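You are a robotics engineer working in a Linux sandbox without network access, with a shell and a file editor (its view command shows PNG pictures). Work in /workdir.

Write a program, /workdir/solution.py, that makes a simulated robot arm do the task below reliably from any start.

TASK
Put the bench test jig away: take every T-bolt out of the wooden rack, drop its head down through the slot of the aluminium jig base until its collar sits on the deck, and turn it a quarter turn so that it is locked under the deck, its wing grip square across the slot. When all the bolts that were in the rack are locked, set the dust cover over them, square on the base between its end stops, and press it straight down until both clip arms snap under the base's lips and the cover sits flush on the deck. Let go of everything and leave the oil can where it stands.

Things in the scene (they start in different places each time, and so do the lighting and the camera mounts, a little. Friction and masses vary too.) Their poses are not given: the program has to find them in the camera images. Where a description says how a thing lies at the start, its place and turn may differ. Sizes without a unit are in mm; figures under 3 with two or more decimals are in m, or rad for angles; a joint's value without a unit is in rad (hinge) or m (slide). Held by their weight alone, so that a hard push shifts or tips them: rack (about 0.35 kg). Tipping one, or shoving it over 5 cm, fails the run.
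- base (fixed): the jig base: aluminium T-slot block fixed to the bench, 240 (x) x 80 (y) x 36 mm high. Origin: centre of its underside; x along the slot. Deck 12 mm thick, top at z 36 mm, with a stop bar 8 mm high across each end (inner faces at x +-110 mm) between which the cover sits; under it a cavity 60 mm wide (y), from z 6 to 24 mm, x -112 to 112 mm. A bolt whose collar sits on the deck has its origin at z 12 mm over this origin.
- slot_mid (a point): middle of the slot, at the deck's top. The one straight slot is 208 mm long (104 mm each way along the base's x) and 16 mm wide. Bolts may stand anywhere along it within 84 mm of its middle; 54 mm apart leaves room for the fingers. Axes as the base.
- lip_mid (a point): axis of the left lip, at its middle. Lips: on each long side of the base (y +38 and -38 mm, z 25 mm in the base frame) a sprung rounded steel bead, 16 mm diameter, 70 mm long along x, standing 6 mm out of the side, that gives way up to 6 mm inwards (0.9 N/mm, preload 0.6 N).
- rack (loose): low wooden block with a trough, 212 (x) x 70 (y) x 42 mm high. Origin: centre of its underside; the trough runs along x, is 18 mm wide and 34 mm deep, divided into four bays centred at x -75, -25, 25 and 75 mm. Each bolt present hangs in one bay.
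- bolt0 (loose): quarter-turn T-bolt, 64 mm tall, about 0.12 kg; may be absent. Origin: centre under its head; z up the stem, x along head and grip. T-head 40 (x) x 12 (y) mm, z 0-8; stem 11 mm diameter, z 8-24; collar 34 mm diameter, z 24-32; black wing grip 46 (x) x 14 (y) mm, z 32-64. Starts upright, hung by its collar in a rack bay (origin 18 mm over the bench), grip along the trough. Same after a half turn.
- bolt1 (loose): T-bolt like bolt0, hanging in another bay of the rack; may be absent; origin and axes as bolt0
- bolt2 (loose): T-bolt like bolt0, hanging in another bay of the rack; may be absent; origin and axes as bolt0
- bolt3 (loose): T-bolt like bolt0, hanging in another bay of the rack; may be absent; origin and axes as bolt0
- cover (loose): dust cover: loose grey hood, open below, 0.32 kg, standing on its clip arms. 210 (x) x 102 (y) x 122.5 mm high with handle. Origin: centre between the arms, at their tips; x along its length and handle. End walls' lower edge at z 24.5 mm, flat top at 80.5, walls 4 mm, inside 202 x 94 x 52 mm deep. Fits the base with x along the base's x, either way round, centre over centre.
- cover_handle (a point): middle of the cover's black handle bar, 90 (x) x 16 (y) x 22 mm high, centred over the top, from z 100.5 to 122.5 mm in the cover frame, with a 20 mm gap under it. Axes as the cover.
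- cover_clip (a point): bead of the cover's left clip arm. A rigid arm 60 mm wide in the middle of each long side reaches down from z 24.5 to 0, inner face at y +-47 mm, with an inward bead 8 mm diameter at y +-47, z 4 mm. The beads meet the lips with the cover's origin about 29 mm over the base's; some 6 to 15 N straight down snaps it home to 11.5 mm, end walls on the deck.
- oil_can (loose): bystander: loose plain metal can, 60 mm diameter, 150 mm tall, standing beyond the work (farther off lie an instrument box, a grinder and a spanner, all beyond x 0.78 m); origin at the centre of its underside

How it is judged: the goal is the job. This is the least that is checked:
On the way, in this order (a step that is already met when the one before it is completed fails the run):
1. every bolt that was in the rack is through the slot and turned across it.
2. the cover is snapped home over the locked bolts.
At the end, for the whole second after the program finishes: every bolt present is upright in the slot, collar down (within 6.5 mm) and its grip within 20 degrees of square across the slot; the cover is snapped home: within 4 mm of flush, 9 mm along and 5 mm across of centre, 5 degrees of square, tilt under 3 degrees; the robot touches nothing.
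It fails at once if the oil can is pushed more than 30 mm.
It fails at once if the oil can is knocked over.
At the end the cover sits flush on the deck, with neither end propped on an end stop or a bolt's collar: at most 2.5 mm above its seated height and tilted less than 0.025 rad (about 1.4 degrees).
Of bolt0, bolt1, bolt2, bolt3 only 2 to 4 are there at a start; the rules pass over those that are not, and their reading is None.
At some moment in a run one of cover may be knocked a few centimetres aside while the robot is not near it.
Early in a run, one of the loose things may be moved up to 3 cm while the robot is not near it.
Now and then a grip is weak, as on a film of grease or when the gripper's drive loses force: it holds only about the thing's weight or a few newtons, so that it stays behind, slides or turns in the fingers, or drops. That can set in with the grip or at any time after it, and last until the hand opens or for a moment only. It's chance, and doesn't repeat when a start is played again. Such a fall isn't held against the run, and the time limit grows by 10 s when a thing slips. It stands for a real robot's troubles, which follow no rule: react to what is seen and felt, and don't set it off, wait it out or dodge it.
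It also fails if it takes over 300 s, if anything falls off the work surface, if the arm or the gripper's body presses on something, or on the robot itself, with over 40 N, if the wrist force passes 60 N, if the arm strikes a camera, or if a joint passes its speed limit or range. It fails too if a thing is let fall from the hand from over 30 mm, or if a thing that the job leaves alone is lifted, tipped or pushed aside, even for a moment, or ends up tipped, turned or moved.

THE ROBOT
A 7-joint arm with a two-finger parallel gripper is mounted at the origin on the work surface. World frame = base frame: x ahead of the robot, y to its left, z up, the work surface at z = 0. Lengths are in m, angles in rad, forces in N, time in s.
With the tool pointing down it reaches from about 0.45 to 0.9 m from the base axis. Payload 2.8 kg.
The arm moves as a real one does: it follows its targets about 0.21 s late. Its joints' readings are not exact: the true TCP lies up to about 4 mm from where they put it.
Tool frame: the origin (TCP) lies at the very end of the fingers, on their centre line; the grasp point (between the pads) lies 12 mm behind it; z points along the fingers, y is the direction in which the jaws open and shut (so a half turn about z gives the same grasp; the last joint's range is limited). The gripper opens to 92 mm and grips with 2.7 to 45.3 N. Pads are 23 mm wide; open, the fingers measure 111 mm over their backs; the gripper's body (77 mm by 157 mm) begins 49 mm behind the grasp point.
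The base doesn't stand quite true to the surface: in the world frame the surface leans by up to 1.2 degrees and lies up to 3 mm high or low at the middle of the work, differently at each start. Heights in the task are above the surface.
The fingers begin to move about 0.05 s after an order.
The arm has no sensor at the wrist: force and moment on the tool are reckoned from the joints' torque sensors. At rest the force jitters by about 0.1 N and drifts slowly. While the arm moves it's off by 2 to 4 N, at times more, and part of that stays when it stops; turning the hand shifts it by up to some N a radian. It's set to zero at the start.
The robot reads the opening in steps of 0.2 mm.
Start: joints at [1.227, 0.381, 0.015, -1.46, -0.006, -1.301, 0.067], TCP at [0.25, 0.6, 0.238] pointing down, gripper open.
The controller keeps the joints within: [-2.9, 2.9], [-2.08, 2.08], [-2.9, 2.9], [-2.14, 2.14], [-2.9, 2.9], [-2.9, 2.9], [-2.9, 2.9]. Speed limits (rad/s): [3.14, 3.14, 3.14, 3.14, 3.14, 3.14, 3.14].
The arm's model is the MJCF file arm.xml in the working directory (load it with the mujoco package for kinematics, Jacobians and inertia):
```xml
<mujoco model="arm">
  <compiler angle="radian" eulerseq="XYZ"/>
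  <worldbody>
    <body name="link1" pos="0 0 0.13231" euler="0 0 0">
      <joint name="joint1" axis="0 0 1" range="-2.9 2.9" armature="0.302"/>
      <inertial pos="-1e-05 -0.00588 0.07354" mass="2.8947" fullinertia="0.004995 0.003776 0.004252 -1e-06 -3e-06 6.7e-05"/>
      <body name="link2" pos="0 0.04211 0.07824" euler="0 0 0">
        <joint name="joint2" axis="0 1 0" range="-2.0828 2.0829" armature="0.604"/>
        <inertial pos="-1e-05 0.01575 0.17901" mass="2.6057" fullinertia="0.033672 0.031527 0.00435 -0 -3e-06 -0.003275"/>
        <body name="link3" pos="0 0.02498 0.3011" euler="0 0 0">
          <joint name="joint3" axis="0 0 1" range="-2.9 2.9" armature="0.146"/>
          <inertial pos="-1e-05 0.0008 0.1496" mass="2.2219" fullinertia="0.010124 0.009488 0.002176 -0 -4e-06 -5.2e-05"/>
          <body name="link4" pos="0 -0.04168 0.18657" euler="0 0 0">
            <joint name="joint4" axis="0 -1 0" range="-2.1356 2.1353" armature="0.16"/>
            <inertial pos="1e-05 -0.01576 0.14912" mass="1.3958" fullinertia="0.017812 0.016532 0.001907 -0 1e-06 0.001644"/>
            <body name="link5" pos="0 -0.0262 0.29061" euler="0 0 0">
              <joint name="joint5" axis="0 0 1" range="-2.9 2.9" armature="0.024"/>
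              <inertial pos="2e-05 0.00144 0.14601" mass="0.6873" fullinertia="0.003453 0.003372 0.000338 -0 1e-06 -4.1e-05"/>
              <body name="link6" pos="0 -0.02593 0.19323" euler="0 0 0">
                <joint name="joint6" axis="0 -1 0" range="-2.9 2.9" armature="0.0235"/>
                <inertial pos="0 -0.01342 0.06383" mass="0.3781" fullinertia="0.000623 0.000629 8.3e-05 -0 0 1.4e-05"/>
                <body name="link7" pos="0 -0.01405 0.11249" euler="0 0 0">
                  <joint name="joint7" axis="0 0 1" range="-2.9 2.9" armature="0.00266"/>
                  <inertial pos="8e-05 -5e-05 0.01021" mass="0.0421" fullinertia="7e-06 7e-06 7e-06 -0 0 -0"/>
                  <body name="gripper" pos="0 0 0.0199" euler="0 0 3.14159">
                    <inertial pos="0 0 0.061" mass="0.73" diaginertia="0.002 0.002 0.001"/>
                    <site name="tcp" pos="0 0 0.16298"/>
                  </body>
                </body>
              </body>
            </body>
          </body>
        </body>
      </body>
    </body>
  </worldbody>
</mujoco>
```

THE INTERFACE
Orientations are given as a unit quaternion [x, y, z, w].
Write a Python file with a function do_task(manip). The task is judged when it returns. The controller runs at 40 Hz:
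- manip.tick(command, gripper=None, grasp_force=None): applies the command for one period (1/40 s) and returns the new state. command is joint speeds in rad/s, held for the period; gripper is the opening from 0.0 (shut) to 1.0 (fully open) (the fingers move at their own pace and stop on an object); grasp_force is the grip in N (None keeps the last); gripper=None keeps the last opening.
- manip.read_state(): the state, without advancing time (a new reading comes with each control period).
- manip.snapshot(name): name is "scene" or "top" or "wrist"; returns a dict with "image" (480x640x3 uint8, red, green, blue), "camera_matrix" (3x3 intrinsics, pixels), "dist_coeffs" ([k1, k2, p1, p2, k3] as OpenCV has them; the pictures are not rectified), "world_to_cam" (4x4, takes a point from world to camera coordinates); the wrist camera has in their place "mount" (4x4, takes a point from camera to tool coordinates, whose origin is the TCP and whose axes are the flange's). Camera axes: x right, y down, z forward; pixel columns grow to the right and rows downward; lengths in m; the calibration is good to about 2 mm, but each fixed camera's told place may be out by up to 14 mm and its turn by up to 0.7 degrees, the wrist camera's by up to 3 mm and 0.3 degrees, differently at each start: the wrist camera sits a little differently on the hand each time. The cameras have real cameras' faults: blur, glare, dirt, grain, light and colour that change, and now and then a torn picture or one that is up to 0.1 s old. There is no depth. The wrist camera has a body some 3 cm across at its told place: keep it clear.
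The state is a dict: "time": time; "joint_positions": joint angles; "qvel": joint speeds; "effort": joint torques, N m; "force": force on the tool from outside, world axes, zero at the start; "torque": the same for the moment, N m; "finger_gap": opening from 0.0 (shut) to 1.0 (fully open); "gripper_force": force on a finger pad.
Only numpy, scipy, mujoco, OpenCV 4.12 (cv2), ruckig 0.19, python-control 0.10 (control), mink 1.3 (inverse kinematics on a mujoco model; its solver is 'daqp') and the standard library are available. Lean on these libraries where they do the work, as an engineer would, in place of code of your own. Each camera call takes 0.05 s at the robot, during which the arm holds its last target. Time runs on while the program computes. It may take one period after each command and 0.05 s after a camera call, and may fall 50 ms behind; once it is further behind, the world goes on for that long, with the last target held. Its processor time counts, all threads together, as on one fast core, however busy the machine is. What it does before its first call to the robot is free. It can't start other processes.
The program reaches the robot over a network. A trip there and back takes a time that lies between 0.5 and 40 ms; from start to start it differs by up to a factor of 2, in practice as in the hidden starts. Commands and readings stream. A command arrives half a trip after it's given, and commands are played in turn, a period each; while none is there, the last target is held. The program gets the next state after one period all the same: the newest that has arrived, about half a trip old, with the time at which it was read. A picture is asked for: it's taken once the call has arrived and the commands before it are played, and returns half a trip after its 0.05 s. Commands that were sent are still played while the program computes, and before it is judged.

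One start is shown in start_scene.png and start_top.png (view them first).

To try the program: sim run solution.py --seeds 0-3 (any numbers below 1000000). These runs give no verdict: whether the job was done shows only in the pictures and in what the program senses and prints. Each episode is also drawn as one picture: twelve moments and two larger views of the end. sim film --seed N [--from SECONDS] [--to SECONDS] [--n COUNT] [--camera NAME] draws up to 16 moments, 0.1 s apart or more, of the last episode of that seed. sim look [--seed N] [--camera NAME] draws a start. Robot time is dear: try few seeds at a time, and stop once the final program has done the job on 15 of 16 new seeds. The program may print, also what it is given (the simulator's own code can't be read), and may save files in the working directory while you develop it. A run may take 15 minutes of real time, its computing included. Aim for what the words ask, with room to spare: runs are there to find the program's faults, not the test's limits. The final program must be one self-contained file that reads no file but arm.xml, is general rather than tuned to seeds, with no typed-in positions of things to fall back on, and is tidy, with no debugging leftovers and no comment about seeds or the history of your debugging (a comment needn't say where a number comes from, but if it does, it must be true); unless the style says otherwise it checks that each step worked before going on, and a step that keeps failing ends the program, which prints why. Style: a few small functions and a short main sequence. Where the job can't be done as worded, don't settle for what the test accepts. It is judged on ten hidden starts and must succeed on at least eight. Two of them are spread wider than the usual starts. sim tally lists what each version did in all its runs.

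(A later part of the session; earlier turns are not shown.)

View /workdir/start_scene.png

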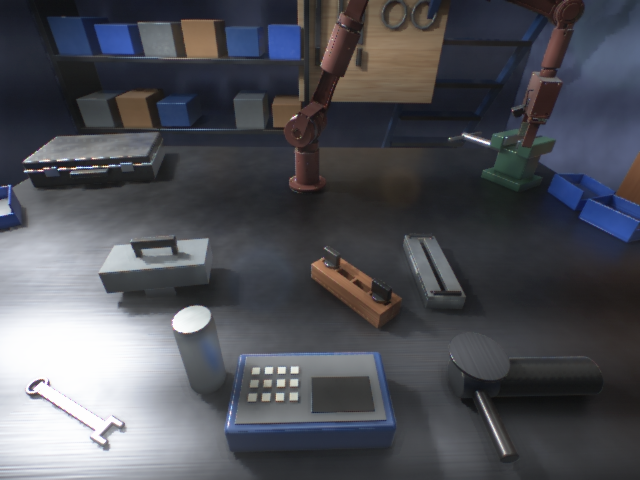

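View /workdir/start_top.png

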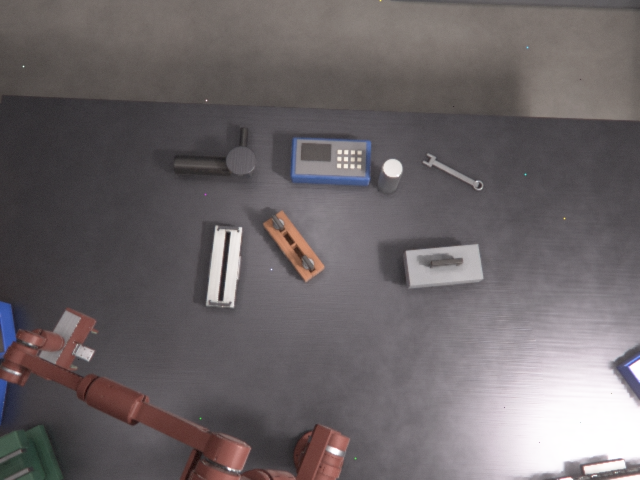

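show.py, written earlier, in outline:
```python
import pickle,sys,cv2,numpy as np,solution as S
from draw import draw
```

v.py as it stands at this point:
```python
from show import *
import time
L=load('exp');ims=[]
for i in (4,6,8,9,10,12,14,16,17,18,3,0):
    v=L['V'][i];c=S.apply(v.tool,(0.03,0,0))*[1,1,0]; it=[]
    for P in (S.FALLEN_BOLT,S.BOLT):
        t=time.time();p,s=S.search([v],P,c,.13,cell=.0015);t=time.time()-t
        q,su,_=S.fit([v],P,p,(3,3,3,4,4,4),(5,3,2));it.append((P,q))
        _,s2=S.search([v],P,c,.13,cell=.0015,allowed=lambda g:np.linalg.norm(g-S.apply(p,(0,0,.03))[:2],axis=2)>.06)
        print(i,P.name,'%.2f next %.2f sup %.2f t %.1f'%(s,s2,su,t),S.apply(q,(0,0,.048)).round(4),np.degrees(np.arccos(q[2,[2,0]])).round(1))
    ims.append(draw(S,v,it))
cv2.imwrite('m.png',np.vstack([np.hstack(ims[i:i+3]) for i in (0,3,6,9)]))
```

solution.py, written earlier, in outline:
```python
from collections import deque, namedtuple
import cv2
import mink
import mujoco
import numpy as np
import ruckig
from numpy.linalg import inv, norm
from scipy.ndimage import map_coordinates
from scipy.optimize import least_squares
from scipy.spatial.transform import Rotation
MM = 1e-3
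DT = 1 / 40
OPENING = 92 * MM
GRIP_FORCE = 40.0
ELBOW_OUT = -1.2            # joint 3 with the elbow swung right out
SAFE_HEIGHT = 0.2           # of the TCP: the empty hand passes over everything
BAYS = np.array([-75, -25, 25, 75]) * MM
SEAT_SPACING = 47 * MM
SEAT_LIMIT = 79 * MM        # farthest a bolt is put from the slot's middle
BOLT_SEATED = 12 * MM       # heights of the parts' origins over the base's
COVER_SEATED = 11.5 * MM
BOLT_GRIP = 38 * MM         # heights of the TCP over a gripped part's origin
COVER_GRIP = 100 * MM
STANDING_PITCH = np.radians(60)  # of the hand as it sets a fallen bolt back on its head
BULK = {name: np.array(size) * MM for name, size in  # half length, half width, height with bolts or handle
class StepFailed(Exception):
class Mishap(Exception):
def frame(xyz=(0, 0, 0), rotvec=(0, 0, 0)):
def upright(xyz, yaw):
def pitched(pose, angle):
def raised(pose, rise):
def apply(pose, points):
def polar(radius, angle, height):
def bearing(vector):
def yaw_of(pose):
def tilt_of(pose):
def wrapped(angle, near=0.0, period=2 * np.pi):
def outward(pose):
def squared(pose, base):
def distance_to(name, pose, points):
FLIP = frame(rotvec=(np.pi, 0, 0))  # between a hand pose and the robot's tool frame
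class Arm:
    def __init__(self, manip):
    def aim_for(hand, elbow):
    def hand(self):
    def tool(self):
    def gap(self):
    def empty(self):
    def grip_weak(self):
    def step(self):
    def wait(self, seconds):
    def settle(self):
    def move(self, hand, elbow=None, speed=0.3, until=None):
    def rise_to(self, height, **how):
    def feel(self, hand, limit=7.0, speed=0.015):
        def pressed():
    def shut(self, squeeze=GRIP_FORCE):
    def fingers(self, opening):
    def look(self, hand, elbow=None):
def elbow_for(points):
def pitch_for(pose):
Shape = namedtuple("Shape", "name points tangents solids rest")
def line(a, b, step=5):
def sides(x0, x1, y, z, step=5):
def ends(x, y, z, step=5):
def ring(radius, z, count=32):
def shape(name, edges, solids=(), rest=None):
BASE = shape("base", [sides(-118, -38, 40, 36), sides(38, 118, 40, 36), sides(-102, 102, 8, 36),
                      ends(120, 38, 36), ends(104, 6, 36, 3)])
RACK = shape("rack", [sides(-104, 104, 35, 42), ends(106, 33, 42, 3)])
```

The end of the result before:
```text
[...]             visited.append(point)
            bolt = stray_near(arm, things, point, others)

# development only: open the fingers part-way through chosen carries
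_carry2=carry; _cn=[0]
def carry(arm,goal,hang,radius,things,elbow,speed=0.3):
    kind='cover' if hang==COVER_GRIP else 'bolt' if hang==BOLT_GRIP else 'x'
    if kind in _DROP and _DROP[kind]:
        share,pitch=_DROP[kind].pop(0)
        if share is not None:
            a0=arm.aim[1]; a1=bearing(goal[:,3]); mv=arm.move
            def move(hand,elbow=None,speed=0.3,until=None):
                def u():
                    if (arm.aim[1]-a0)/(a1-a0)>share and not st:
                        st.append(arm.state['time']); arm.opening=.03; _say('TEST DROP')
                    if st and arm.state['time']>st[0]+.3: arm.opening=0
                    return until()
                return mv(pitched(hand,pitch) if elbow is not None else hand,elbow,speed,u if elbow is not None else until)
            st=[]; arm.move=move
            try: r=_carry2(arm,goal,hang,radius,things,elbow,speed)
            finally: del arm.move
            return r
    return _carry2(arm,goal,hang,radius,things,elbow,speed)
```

```bash
cd /workdir; mk(){ (cat dev.py; echo "_DROP=dict(bolt=$2)"; cat dropper.py) > $1; }; mk exp1.py "[(.5,.3)]"; mk exp2.py "[(.002,.0)]"; mk exp3.py "[(None,0),(.985,.05)]"; sim run exp1.py --seeds 15; sim run exp2.py --seeds 16-17; sim run exp3.py --seeds 18-19
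```

```text
seed 15: ran (191.72 s, 28.32 s of it while the program computed)
  peaks (forces smoothed over 0.04 s; joint_speed as a share of its limit): {'wrist_N': 27.41, 'joint_speed': 0.74}
  printed:
    Bolt 1: it slipped out of the fingers; looking again.
    Done: 2 bolts are locked and the cover is home.
    log data/r937b.pkl
seed 15 drawn, picture: /workdir/pics/film_28_15.png
1 run
seed 16: ran (105.85 s, 6.99 s of it while the program computed)
  peaks (forces smoothed over 0.04 s; joint_speed as a share of its limit): {'wrist_N': 24.6, 'joint_speed': 0.54}
  printed:
    Bolt 1: the grip weakened, so it was put back; looking again.
    Done: 2 bolts are locked and the cover is home.
    log data/r9724.pkl
seed 17: ran (100.12 s, 38.07 s of it while the program computed)
  peaks (forces smoothed over 0.04 s; joint_speed as a share of its limit): {'wrist_N': 1.8, 'joint_speed': 0.59}
  printed:
    Bolt 1: it slipped out of the fingers; looking again.
    Stopped: cannot find the bolt that was dropped
    log data/r4cc4.pkl
seed 16 drawn, picture: /workdir/pics/film_30_16.png
seed 17 drawn, picture: /workdir/pics/film_30_17.png
2 run
seed 18: ran (262.37 s, 38.12 s of it while the program computed)
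  peaks (forces smoothed over 0.04 s; joint_speed as a share of its limit): {'wrist_N': 26.04, 'joint_speed': 0.75}
  printed:
    Bolt 1: the grip weakened, so it was put back; looking again.
    Bolt 1: it is not seen in its seat; looking again.
    Bolt 1: the grip weakened, so it was put back; looking again.
    Done: 3 bolts are locked and the cover is home.
    log data/rc9c2.pkl
seed 19: ran (112.16 s, 7.45 s of it while the program computed)
  peaks (forces smoothed over 0.04 s; joint_speed as a share of its limit): {'wrist_N': 24.86, 'joint_speed': 0.56}
  printed:
    Bolt 2: the grip weakened, so it was put back; looking again.
    Done: 2 bolts are locked and the cover is home.
    log data/rc4f1.pkl
seed 18 drawn, picture: /workdir/pics/film_32_18.png
seed 19 drawn, picture: /workdir/pics/film_32_19.png
2 run
```

```bash
cd /workdir; for n in 937b 4cc4 c9c2 c4f1; do echo == $n; python show.py $n ev | sed -n '/TEST DROP/,$p' | grep -v -e wood -e search -e "fit rack" -e "fit bolt \[[0-9]*\] " -e clear_spot -e "fit cover"| cut -c1-115 | head -48; done; python - <<'E'
from show import *
parts={p.name:p for p in vars(S).values() if isinstance(p,S.Shape)}
ims=[]
for n,ids in (('4cc4',(9,10,11)),('4cc4',(12,13,14)),('c9c2',(10,11,12)),('c9c2',(13,14,15))):
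    L=load(n); ims.append(np.hstack([draw(S,L['V'][i],[]) for i in ids]))
cv2.imwrite('m.png',np.vstack(ims))
E
```

View /workdir/m.png

```text
== 937b
  37.4 TEST DROP
  39.3 back_off  -> [0.5403 0.1122 0.1437]
  46.1    fit bolt [10, 11] (521.0 60.8 -16.3 | -1.2 -4.4 yaw -17.8) sup 0.26 d (-3.0 0.2 -15.5 | 0.2 -4.6 yaw 0.4)
  46.1    fit bolt upside down [10, 11] (519.4 58.7 54.8 | 0.2 5.8 yaw -19.3) sup 0.31 d (-3.1 3.9 8.4 | -2.0 -5.4 
  46.1 stray_near  -> None
  73.3    fit bolt lying flat [15, 16] (424.1 97.9 21.7 | 7.1 54.5 yaw 172.4) sup 0.92 d (0.9 -3.5 1.3 | -2.4 0.9 y
  73.3    fit bolt lying on a wing [15, 16] (428.2 129.9 18.0 | -5.5 -56.4 yaw 90.1) sup 0.62 d (-4.4 2.3 2.5 | 8.6
  73.3    fit bolt [15, 16] (438.5 144.2 -6.6 | -0.2 4.7 yaw 5.5) sup 0.41 d (0.4 -5.9 -6.0 | -0.2 4.7 yaw 5.5) 
  73.3    fit bolt upside down [15, 16] (433.7 137.2 58.4 | 6.7 7.6 yaw -6.5) sup 0.39 d (0.4 2.4 5.0 | 6.1 -8.2 ya
  73.3 stray_near  -> (424.1 97.9 21.7 | 7.1 54.5 yaw 172.4)
  73.3 find_stray  -> (424.1 97.9 21.7 | 7.1 54.5 yaw 172.4)
  80.9 feel [ (430.2 144.5 -6.1 | 0.0 0.0 yaw 82.5)] -> -0.0018
  81.8 grasp_fallen  -> None
  87.3 carry  -> None
  91.5 feel [ (273.7 -477.1 -15.6 | 0.0 0.0 yaw -150.2)] -> -0.0052
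  98.3    fit bolt lying flat [17, 18] (313.2 -455.4 11.1 | -45.3 -29.0 yaw -63.4) sup 0.74 d (0.7 -3.3 0.6 | 0.2 -
  98.3    fit bolt lying on a wing [17, 18] (287.4 -474.7 5.1 | 48.4 28.5 yaw -168.6) sup 0.55 d (-6.3 2.0 3.6 | 11
  98.3    fit bolt upside down [17, 18] (274.1 -483.9 65.1 | 7.1 -4.7 yaw 119.6) sup 0.41 d (1.2 -0.6 -12.7 | -7.6 
  98.3    fit bolt [17, 18] (300.8 -468.2 -6.9 | -5.8 -0.4 yaw -43.4) sup 0.37 d (3.5 3.1 4.6 | -3.9 -4.3 yaw 0.1) 
  98.3 stray_near  -> (313.2 -455.4 11.1 | -45.3 -29.0 yaw -63.4)
  98.3 find_stray  -> (313.2 -455.4 11.1 | -45.3 -29.0 yaw -63.4)
 106.4 feel [ (274.4 -480.2 -19.7 | -35.5 -22.7 yaw 32.6)] -> -0.0037
 107.3 grasp_fallen  -> None
 110.5 carry  -> None
 115.2 feel [ (273.7 -477.1 22.4 | 24.7 -43.0 yaw -60.2)] -> 0.0373
 122.2    fit bolt upside down [19, 20] (272.7 -479.8 49.2 | 4.4 1.4 yaw -155.2) sup 0.84 d (2.0 1.6 3.2 | -4.5 -1.
 122.2    fit bolt [19, 20] (273.0 -477.7 -12.6 | 2.6 -1.7 yaw 26.2) sup 0.87 d (0.4 2.5 -1.0 | 1.6 -2.6 yaw 1.0) 
 122.2    fit bolt lying flat [19, 20] (266.1 -463.0 14.8 | 23.7 -52.1 yaw 24.3) sup 0.42 d (-2.9 0.8 1.3 | 5.4 14.
 122.2 stray_near  -> (273.0 -477.7 -12.6 | 2.6 -1.7 yaw 26.2)
 122.2 find_stray  -> (273.0 -477.7 -12.6 | 2.6 -1.7 yaw 26.2)
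 128.8 feel [ (274.7 -478.8 25.4 | -0.1 -1.0 yaw 26.2)] -> None
 129.1 grasp  -> None
 133.3 carry  -> None
 137.9 feel [ (571.7 -13.0 37.0 | -0.1 -1.0 yaw -18.3)] -> 0.0454
 137.9 insert  -> -0.0017
 139.1 feel [ (571.7 -13.0 48.5 | -0.1 -1.0 yaw -18.3)] -> None
 142.2 seat_bolt  -> -0.0017
 145.9 inspect_seat  -> (572.5 -13.1 7.2 | -0.2 -0.4 yaw 71.7)
 145.9 confirm_locked  -> (572.5 -13.1 7.2 | -0.2 -0.4 yaw 71.7)
 153.6 feel [ (400.4 347.1 58.5 | -0.1 -1.0 yaw -5.3)] -> None
 153.9 grasp  -> None
 157.0 carry  -> None
 161.2 feel [ (616.3 -27.7 36.8 | -0.1 -1.0 yaw -18.3)] -> 0.0474
 161.2 insert  -> 0.0006
 162.3 feel [ (616.3 -27.7 48.3 | -0.1 -1.0 yaw -18.3)] -> None
 165.4 seat_bolt  -> 0.0006
 169.1 inspect_seat  -> (616.8 -27.1 6.6 | 0.0 -0.2 yaw 71.8)
 169.1 confirm_locked  -> (616.8 -27.1 6.6 | 0.0 -0.2 yaw 71.8)
== 4cc4
  35.6 TEST DROP
  37.5 back_off  -> [0.4062 0.1927 0.1443]
  42.9    fit bolt lying flat [10, 11] (390.1 183.5 63.8 | -9.1 55.5 yaw -170.2) sup 0.51 d (2.4 -8.2 2.3 | -1.6 6.
  42.9    fit bolt upside down [10, 11] (381.6 222.8 113.4 | 1.0 -0.4 yaw 23.8) sup 0.39 d (2.3 0.5 -3.1 | 0.8 0.7 
  42.9    fit bolt [10, 11] (377.7 223.5 56.0 | 1.8 -2.5 yaw 21.2) sup 0.33 d (0.2 0.8 9.7 | 1.1 -2.9 yaw 6.1) 
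  42.9 stray_near  -> None
  73.9    fit bolt upside down [15, 16] (522.4 -282.7 130.2 | 2.1 -8.4 yaw 5.3) sup 0.48 d (-2.0 -1.4 9.9 | 1.3 8.6
  73.9    fit bolt [15, 16] (523.4 -286.5 58.5 | -4.3 3.9 yaw 4.8) sup 0.55 d (0.2 -2.6 -17.6 | -4.0 4.3 yaw -0.3) 
  73.9    fit bolt lying flat [15, 16] (470.3 -303.5 97.3 | -6.1 55.6 yaw -174.0) sup 0.32 d (1.3 -4.7 1.3 | -1.5 5
  73.9    fit bolt lying on a wing [15, 16] (570.4 -277.5 93.8 | -56.8 -6.1 yaw 33.7) sup 0.29 d (-5.4 0.0 2.5 | 4.
  73.9 stray_near  -> None
  80.8    fit bolt lying flat [17, 18] (468.5 -305.0 98.5 | -5.3 56.5 yaw -174.5) sup 0.30 d (4.6 -3.1 2.3 | -5.5 9
  80.8    fit bolt [17, 18] (494.8 -262.5 90.5 | -3.6 2.3 yaw 4.6) sup 0.29 d (1.8 -4.6 14.4 | -3.6 2.3 yaw 4.6) 
  80.8    fit bolt upside down [17, 18] (473.5 -286.4 128.8 | 4.4 -7.1 yaw 5.4) sup 0.43 d (-3.0 -0.3 11.3 | 3.7 7.
  80.8    fit bolt lying on a wing [17, 18] (420.3 -293.2 95.2 | 57.0 5.5 yaw 103.2) sup 0.24 d (-3.9 3.6 -0.4 | 0.
  80.8 stray_near  -> None
  88.1    fit bolt [19, 20] (479.5 -286.5 58.9 | -5.3 0.8 yaw 5.8) sup 0.62 d (3.0 -4.7 -17.2 | -5.2 1.3 yaw 0.7) 
  88.1    fit bolt lying flat [19, 20] (469.9 -240.0 105.4 | 3.4 -53.6 yaw 4.6) sup 0.26 d (-1.9 3.6 0.4 | 3.7 -3.2
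  88.1    fit bolt upside down [19, 20] (470.6 -284.5 130.3 | -1.9 4.5 yaw -175.0) sup 0.43 d (-0.3 -2.5 9.9 | 1.6 
  88.1    fit bolt lying on a wing [19, 20] (421.1 -294.5 94.0 | 56.9 5.7 yaw 116.0) sup 0.34 d (-5.1 4.9 2.2 | 3.3
  88.1 stray_near  -> None
  95.4    fit bolt upside down [21, 22] (446.6 -273.1 138.3 | -0.9 2.3 yaw 5.2) sup 0.28 d (-1.9 0.6 1.8 | -0.9 -2.
  95.4    fit bolt lying flat [21, 22] (415.9 -301.6 95.9 | -4.9 52.0 yaw -174.6) sup 0.26 d (-0.1 -3.5 9.8 | 0.7 -
  95.4    fit bolt [21, 22] (452.8 -274.6 72.9 | 2.3 2.1 yaw 6.7) sup 0.24 d (2.6 -2.4 -3.2 | 2.5 1.9 yaw 1.6) 
  95.4 stray_near  -> None
== c9c2
  45.9 TEST DROP
  46.1 carry  -> None
  51.0 feel [ (473.6 -9.3 40.9 | -0.8 0.2 yaw -16.9)] -> None
  51.0 insert  -> -0.0100
  52.4 feel [ (473.6 -9.3 52.4 | -0.8 0.2 yaw -16.9)] -> None
  55.8 seat_bolt  -> -0.0100
  62.0 back_off  -> [ 0.4528 -0.0029  0.1726]
  69.3    fit bolt lying flat [13, 14] (455.4 31.4 65.2 | -16.4 -52.7 yaw -17.3) sup 0.39 d (-0.8 2.1 1.3 | 2.0 1.8
  69.3    fit bolt [13, 14] (459.6 18.0 42.3 | -2.2 -1.1 yaw -16.9) sup 0.46 d (0.4 1.5 4.8 | -1.9 -1.6 yaw -3.8) 
  69.3    fit bolt [13, 14] (455.8 20.2 40.9 | 1.2 -3.0 yaw -16.6) sup 0.48 d (3.0 -0.5 27.3 | 1.6 -2.8 yaw -8.5) 
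  69.3    fit bolt upside down [13, 14] (448.2 -18.0 110.0 | 0.1 -7.9 yaw -17.3) sup 0.36 d (-0.5 -1.3 -8.4 | 2.3 7
  69.3 stray_near  -> None
 104.1    fit bolt lying flat [18, 19] (345.6 -64.4 21.2 | 15.1 -51.8 yaw 11.3) sup 0.73 d (1.0 -4.4 0.3 | 0.3 -2.3
 104.1    fit bolt lying on a wing [18, 19] (355.9 -95.3 15.5 | -15.6 54.2 yaw -110.8) sup 0.51 d (-7.0 1.8 2.9 | 1
 104.1    fit bolt upside down [18, 19] (353.5 -85.7 60.9 | -0.6 5.0 yaw 15.3) sup 0.49 d (-1.1 0.1 2.6 | -0.1 -5.1
 104.1    fit bolt [18, 19] (350.7 -86.4 -13.7 | -1.4 1.0 yaw 16.7) sup 0.40 d (-1.2 -0.5 -13.2 | -1.0 1.4 yaw -3.5
 104.1 stray_near  -> (345.6 -64.4 21.2 | 15.1 -51.8 yaw 11.3)
 104.1 find_stray  -> (345.6 -64.4 21.2 | 15.1 -51.8 yaw 11.3)
 111.8 feel [ (358.5 -108.7 -9.3 | 2.0 -7.0 yaw -73.8)] -> -0.0007
 112.7 grasp_fallen  -> None
 116.2 carry  -> None
 120.5 feel [ (273.7 -477.1 -4.7 | -6.3 -3.6 yaw -150.2)] -> -0.0011
 127.3    fit bolt lying flat [20, 21] (313.5 -454.7 21.3 | -45.6 -28.0 yaw -64.2) sup 0.71 d (-0.1 -3.9 1.0 | 2.2 
 127.3    fit bolt lying on a wing [20, 21] (286.8 -473.4 13.5 | 49.1 27.7 yaw -111.0) sup 0.53 d (-8.8 1.9 3.0 | 1
 127.3    fit bolt [20, 21] (296.3 -468.4 -16.3 | 0.8 1.7 yaw -57.2) sup 0.41 d (0.3 -0.1 -15.6 | -0.7 1.7 yaw -8.6
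 127.3    fit bolt upside down [20, 21] (277.2 -480.3 50.6 | 2.8 -5.7 yaw 116.8) sup 0.42 d (2.2 1.9 12.7 | -6.4 -0
 127.3 stray_near  -> (313.5 -454.7 21.3 | -45.6 -28.0 yaw -64.2)
 127.3 find_stray  -> (313.5 -454.7 21.3 | -45.6 -28.0 yaw -64.2)
 135.2 feel [ (274.5 -478.6 -10.2 | -35.9 -22.0 yaw 31.5)] -> 0.0031
 136.1 grasp_fallen  -> None
 139.3 carry  -> None
 144.1 feel [ (273.7 -477.1 33.3 | 24.7 -43.0 yaw -60.2)] -> 0.0440
 151.1    fit bolt [22, 23] (274.1 -478.6 -6.8 | -0.1 -0.1 yaw -149.9) sup 0.82 d (-1.2 -1.1 -6.1 | 0.2 0.0 yaw -0.
 151.1    fit bolt upside down [22, 23] (274.8 -479.6 65.6 | -1.7 -0.6 yaw 27.4) sup 0.68 d (-0.1 -0.6 -2.3 | -1.8 
 151.1 stray_near  -> (274.1 -478.6 -6.8 | -0.1 -0.1 yaw -149.9)
 151.1 find_stray  -> (274.1 -478.6 -6.8 | -0.1 -0.1 yaw -149.9)
 157.6 feel [ (274.1 -478.7 31.2 | -0.8 0.2 yaw -149.9)] -> None
 157.9 grasp  -> None
 159.1 feel [ (274.1 -478.7 33.2 | -0.8 0.2 yaw -149.9)] -> None
 160.9 back_off  -> [ 0.2736 -0.478   0.0328]
 170.5    fit bolt upside down [25, 26] (274.7 -478.7 63.7 | -1.9 -1.5 yaw -152.6) sup 0.67 d (-0.1 0.9 -0.4 | 2.4 
 170.5    fit bolt [25, 26] (274.2 -478.0 -8.3 | -0.8 -0.2 yaw -149.7) sup 0.82 d (-1.2 -1.0 -7.6 | 0.8 -0.2 yaw 0.
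 170.5 stray_near  -> (274.2 -478.0 -8.3 | -0.8 -0.2 yaw -149.7)
 170.5 find_stray  -> (274.2 -478.0 -8.3 | -0.8 -0.2 yaw -149.7)
 177.4 feel [ (273.7 -478.1 29.7 | -0.8 0.2 yaw -149.7)] -> None
 177.7 grasp  -> None
 181.6 carry  -> None
 186.1 feel [ (473.6 -9.3 40.9 | -0.8 0.2 yaw -16.9)] -> 0.0465
== c4f1
```

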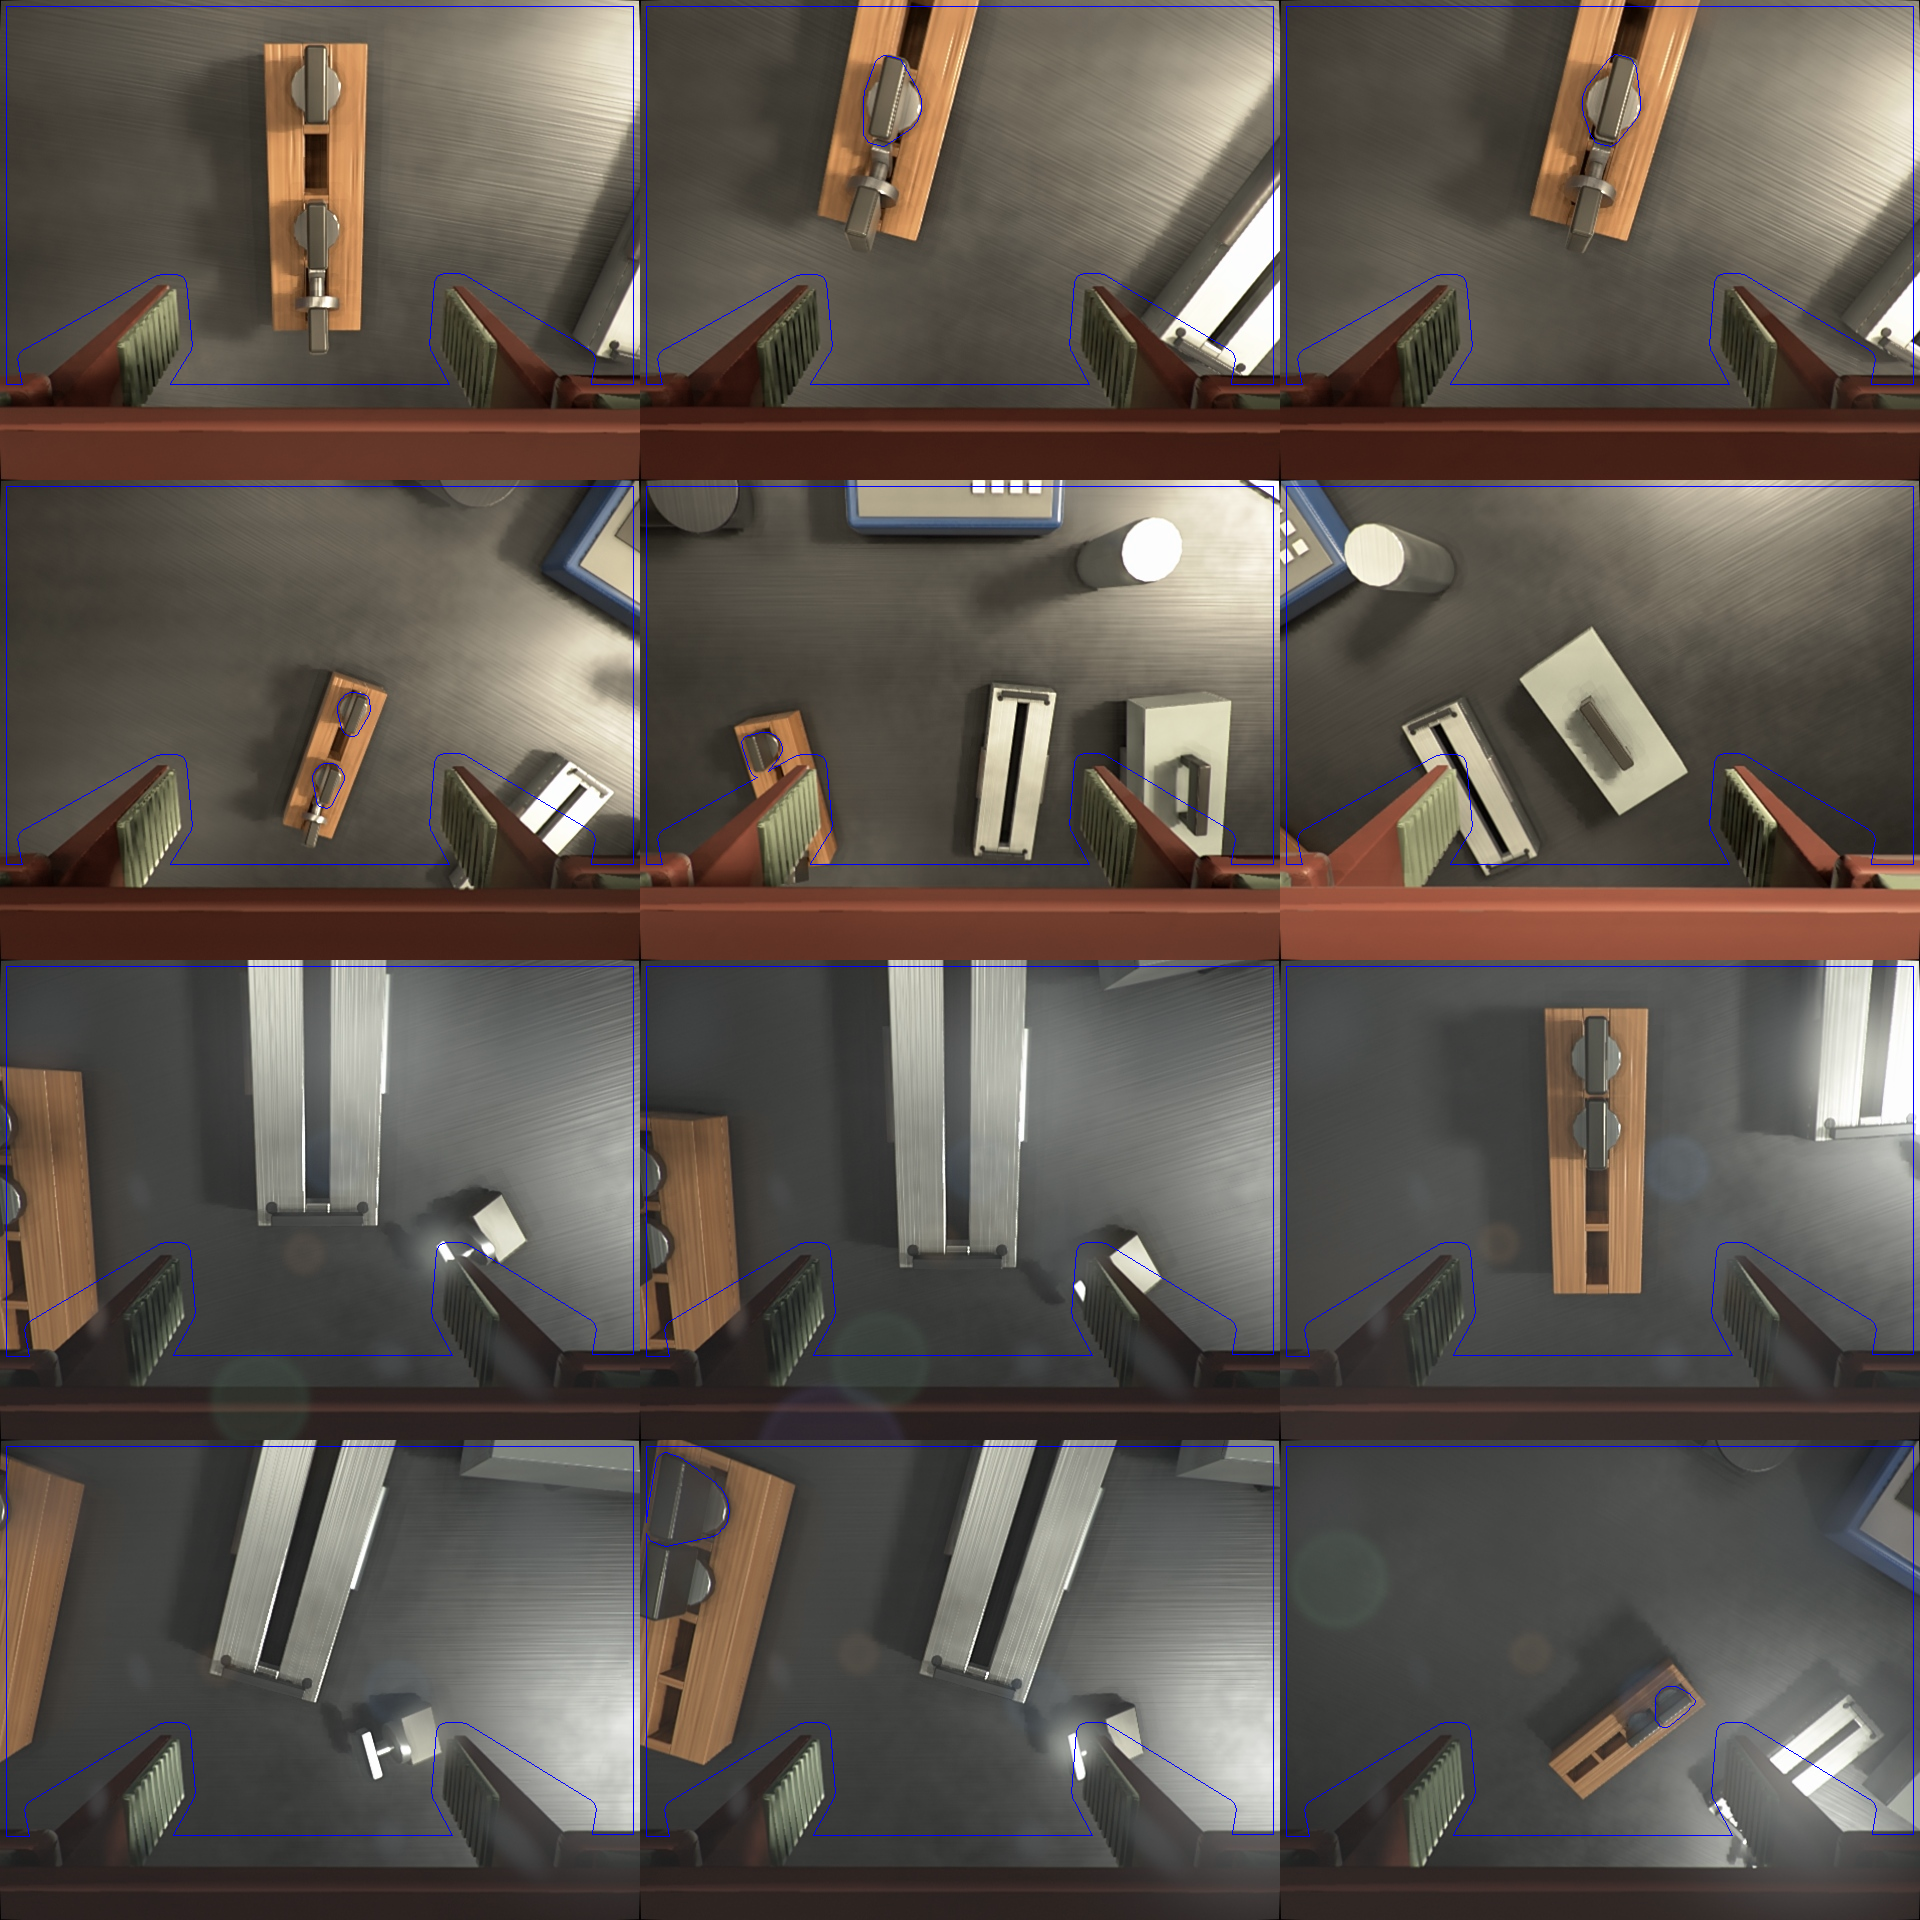

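```bash
cd /workdir; python show.py c9c2 ev | grep -e "fit bolt \[[0-9]*\] " -e back_off | cut -c1-80; cat > v.py <<'E'
from show import *
from solution import *
np.set_printoptions(precision=3,suppress=True)
def things_of(L):
    t={}
    for I,n,p,s in L['fits']:
        if n in BULK and s>.7 and max(I)<12: t[n]=p
    return t
L=load('4cc4');t=things_of(L);V=L['V'][10:12]
for top in (42,36,33,28):
    r,s=search(V,EDGEWISE_BOLT,np.array([.406,.193,top*MM+t['rack'][2,3]]),.06,1.5*MM); p,su,_=fit(V,EDGEWISE_BOLT,r,(3,3,4,5,5,5),(10,6,4,2.5)); print(top,s,su,(inv(t['rack'])@p)[:3,3],np.degrees(tilt_of(p)))
    if top==33: cv2.imwrite('m.png',np.hstack([draw(S,v,[(EDGEWISE_BOLT,p)],2)[100:600,300:900] for v in V]))
v=L['V'][9]
for x in BAYS: print(fit([v],BOLT,t['rack']@frame((x,0,.018)),(2,1.5,1,.5,.5,3),(5,3,2))[1],woodiness(v,t['rack'],x,13,50)/woodiness(v,t['rack'],x,27,42))
L=load('bda7');V=L['V'][15:17]
for P in (BOLT,INVERTED_BOLT):
    r,s=search(V,P,np.array([.43,.168,0]),.06,1.5*MM); print(P.name,s,fit(V,P,r,(3,3,4,5,5,5),(10,6,4,2.5))[1])
E
python v.py
```

View /workdir/m.png

```text
  14.9    fit bolt [3] (385.3 233.5 18.7 | -0.6 0.1 yaw -24.1) sup 0.39 d (-0.8 
  14.9    fit bolt [3] (433.2 215.2 18.7 | -0.7 0.1 yaw -20.1) sup 0.84 d (0.5 0
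  14.9    fit bolt [3] (480.0 197.3 19.3 | -0.2 -0.1 yaw -21.0) sup 0.84 d (0.7 
  14.9    fit bolt [3] (524.9 180.5 19.9 | -0.7 0.1 yaw -20.5) sup 0.82 d (-1.4 
  29.9    fit bolt [8] (388.4 233.8 18.6 | -0.7 0.1 yaw -23.6) sup 0.31 d (0.6 0
  29.9    fit bolt [8] (435.0 215.6 18.7 | -0.7 0.2 yaw -21.5) sup 0.70 d (0.6 0
  29.9    fit bolt [8] (481.6 197.8 19.5 | -0.3 -0.0 yaw -20.5) sup 0.75 d (0.5 
  29.9    fit bolt [8] (526.6 180.9 20.3 | -0.8 0.0 yaw -20.7) sup 0.98 d (-1.4 
  37.4 back_off  -> [0.4339 0.2152 0.058 ]
  38.7    fit bolt [9] (388.5 234.2 18.5 | -0.6 0.0 yaw -23.7) sup 0.32 d (0.6 0
  38.7    fit bolt [9] (434.9 215.7 18.9 | -0.5 -0.1 yaw -20.5) sup 0.86 d (0.4 
  38.7    fit bolt [9] (481.8 198.0 19.5 | -0.3 -0.0 yaw -20.5) sup 0.98 d (0.6 
  38.7    fit bolt [9] (526.7 181.0 19.8 | -0.6 0.3 yaw -19.9) sup 0.93 d (-1.4 
  59.5    fit bolt [10] (470.5 -9.8 13.4 | 0.0 0.5 yaw -16.6) sup 0.53 d (-0.8 0
  61.2    fit bolt [11] (457.3 -5.9 11.7 | 0.1 0.7 yaw -17.5) sup 0.64 d (-0.9 0
  62.0 back_off  -> [ 0.4528 -0.0029  0.1726]
  64.7    fit bolt [12] (387.4 233.4 18.9 | -0.6 0.0 yaw -20.4) sup 0.41 d (-0.2
  64.7    fit bolt [12] (435.2 216.4 19.0 | -0.6 -0.0 yaw -21.1) sup 0.50 d (0.5
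  64.7    fit bolt [12] (481.6 198.0 19.5 | -0.5 0.2 yaw -20.9) sup 0.69 d (0.5 
  64.7    fit bolt [12] (526.6 181.2 20.0 | -0.7 -0.0 yaw -19.9) sup 0.93 d (-1.
 160.9 back_off  -> [ 0.2736 -0.478   0.0328]
 164.8    fit bolt [24] (388.4 233.1 18.7 | -0.5 0.1 yaw -20.3) sup 0.32 d (0.8 
 164.8    fit bolt [24] (434.3 216.4 19.2 | -0.6 0.1 yaw -20.1) sup 0.53 d (-0.3
 164.8    fit bolt [24] (481.5 197.9 19.5 | -0.3 0.3 yaw -21.1) sup 0.72 d (0.3 
 164.8    fit bolt [24] (526.6 181.0 20.1 | -0.7 0.0 yaw -20.2) sup 1.00 d (-1.4
 194.1    fit bolt [27] (473.9 -10.0 9.7 | -0.5 0.6 yaw 73.1) sup 0.94 d (0.5 -0
 197.5    fit bolt [28] (387.9 234.1 18.7 | -0.5 0.2 yaw -22.4) sup 0.31 d (-0.0
 197.5    fit bolt [28] (435.9 215.9 19.0 | -0.5 0.1 yaw -20.4) sup 0.56 d (1.4 
 197.5    fit bolt [28] (481.5 198.0 19.4 | -0.4 0.2 yaw -20.9) sup 0.72 d (0.4 
 197.5    fit bolt [28] (526.6 181.1 19.9 | -0.7 0.1 yaw -21.7) sup 0.93 d (-1.5
 217.0    fit bolt [29] (518.9 -23.3 11.0 | -0.4 0.4 yaw 73.1) sup 0.96 d (-0.4 
 220.4    fit bolt [30] (388.3 234.1 18.6 | -0.5 0.1 yaw -23.6) sup 0.31 d (0.3 
 220.4    fit bolt [30] (434.6 216.5 19.0 | -0.6 -0.0 yaw -20.8) sup 0.53 d (-0.
 220.4    fit bolt [30] (482.4 198.3 19.3 | -0.5 0.0 yaw -21.8) sup 0.60 d (1.1 
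 220.4    fit bolt [30] (526.7 180.9 19.7 | -0.6 0.2 yaw -21.2) sup 0.86 d (-1.4
 240.0    fit bolt [31] (564.2 -36.8 13.1 | -0.6 0.5 yaw 72.9) sup 0.97 d (-0.1 
42 0.20953824 0.41836970856684447 [-0.129 -0.003  0.049] 81.36362149262011
36 0.23417112 0.4220717791866957 [-0.13  -0.003  0.048] 81.29272122073213
33 0.23289356 0.4492782030041482 [-0.13  -0.003  0.047] 80.95032200722596
28 0.23180154 0.47930187528821716 [-0.13  -0.003  0.044] 80.85960520931926
0.7012315815427543 0.5760037
0.896551724137931 0.32502848
0.6820936751422052 0.95149493
0.9827586206896551 0.31946298
bolt 0.6410874 0.7349321168893399
bolt upside down 0.72542167 1.0
```

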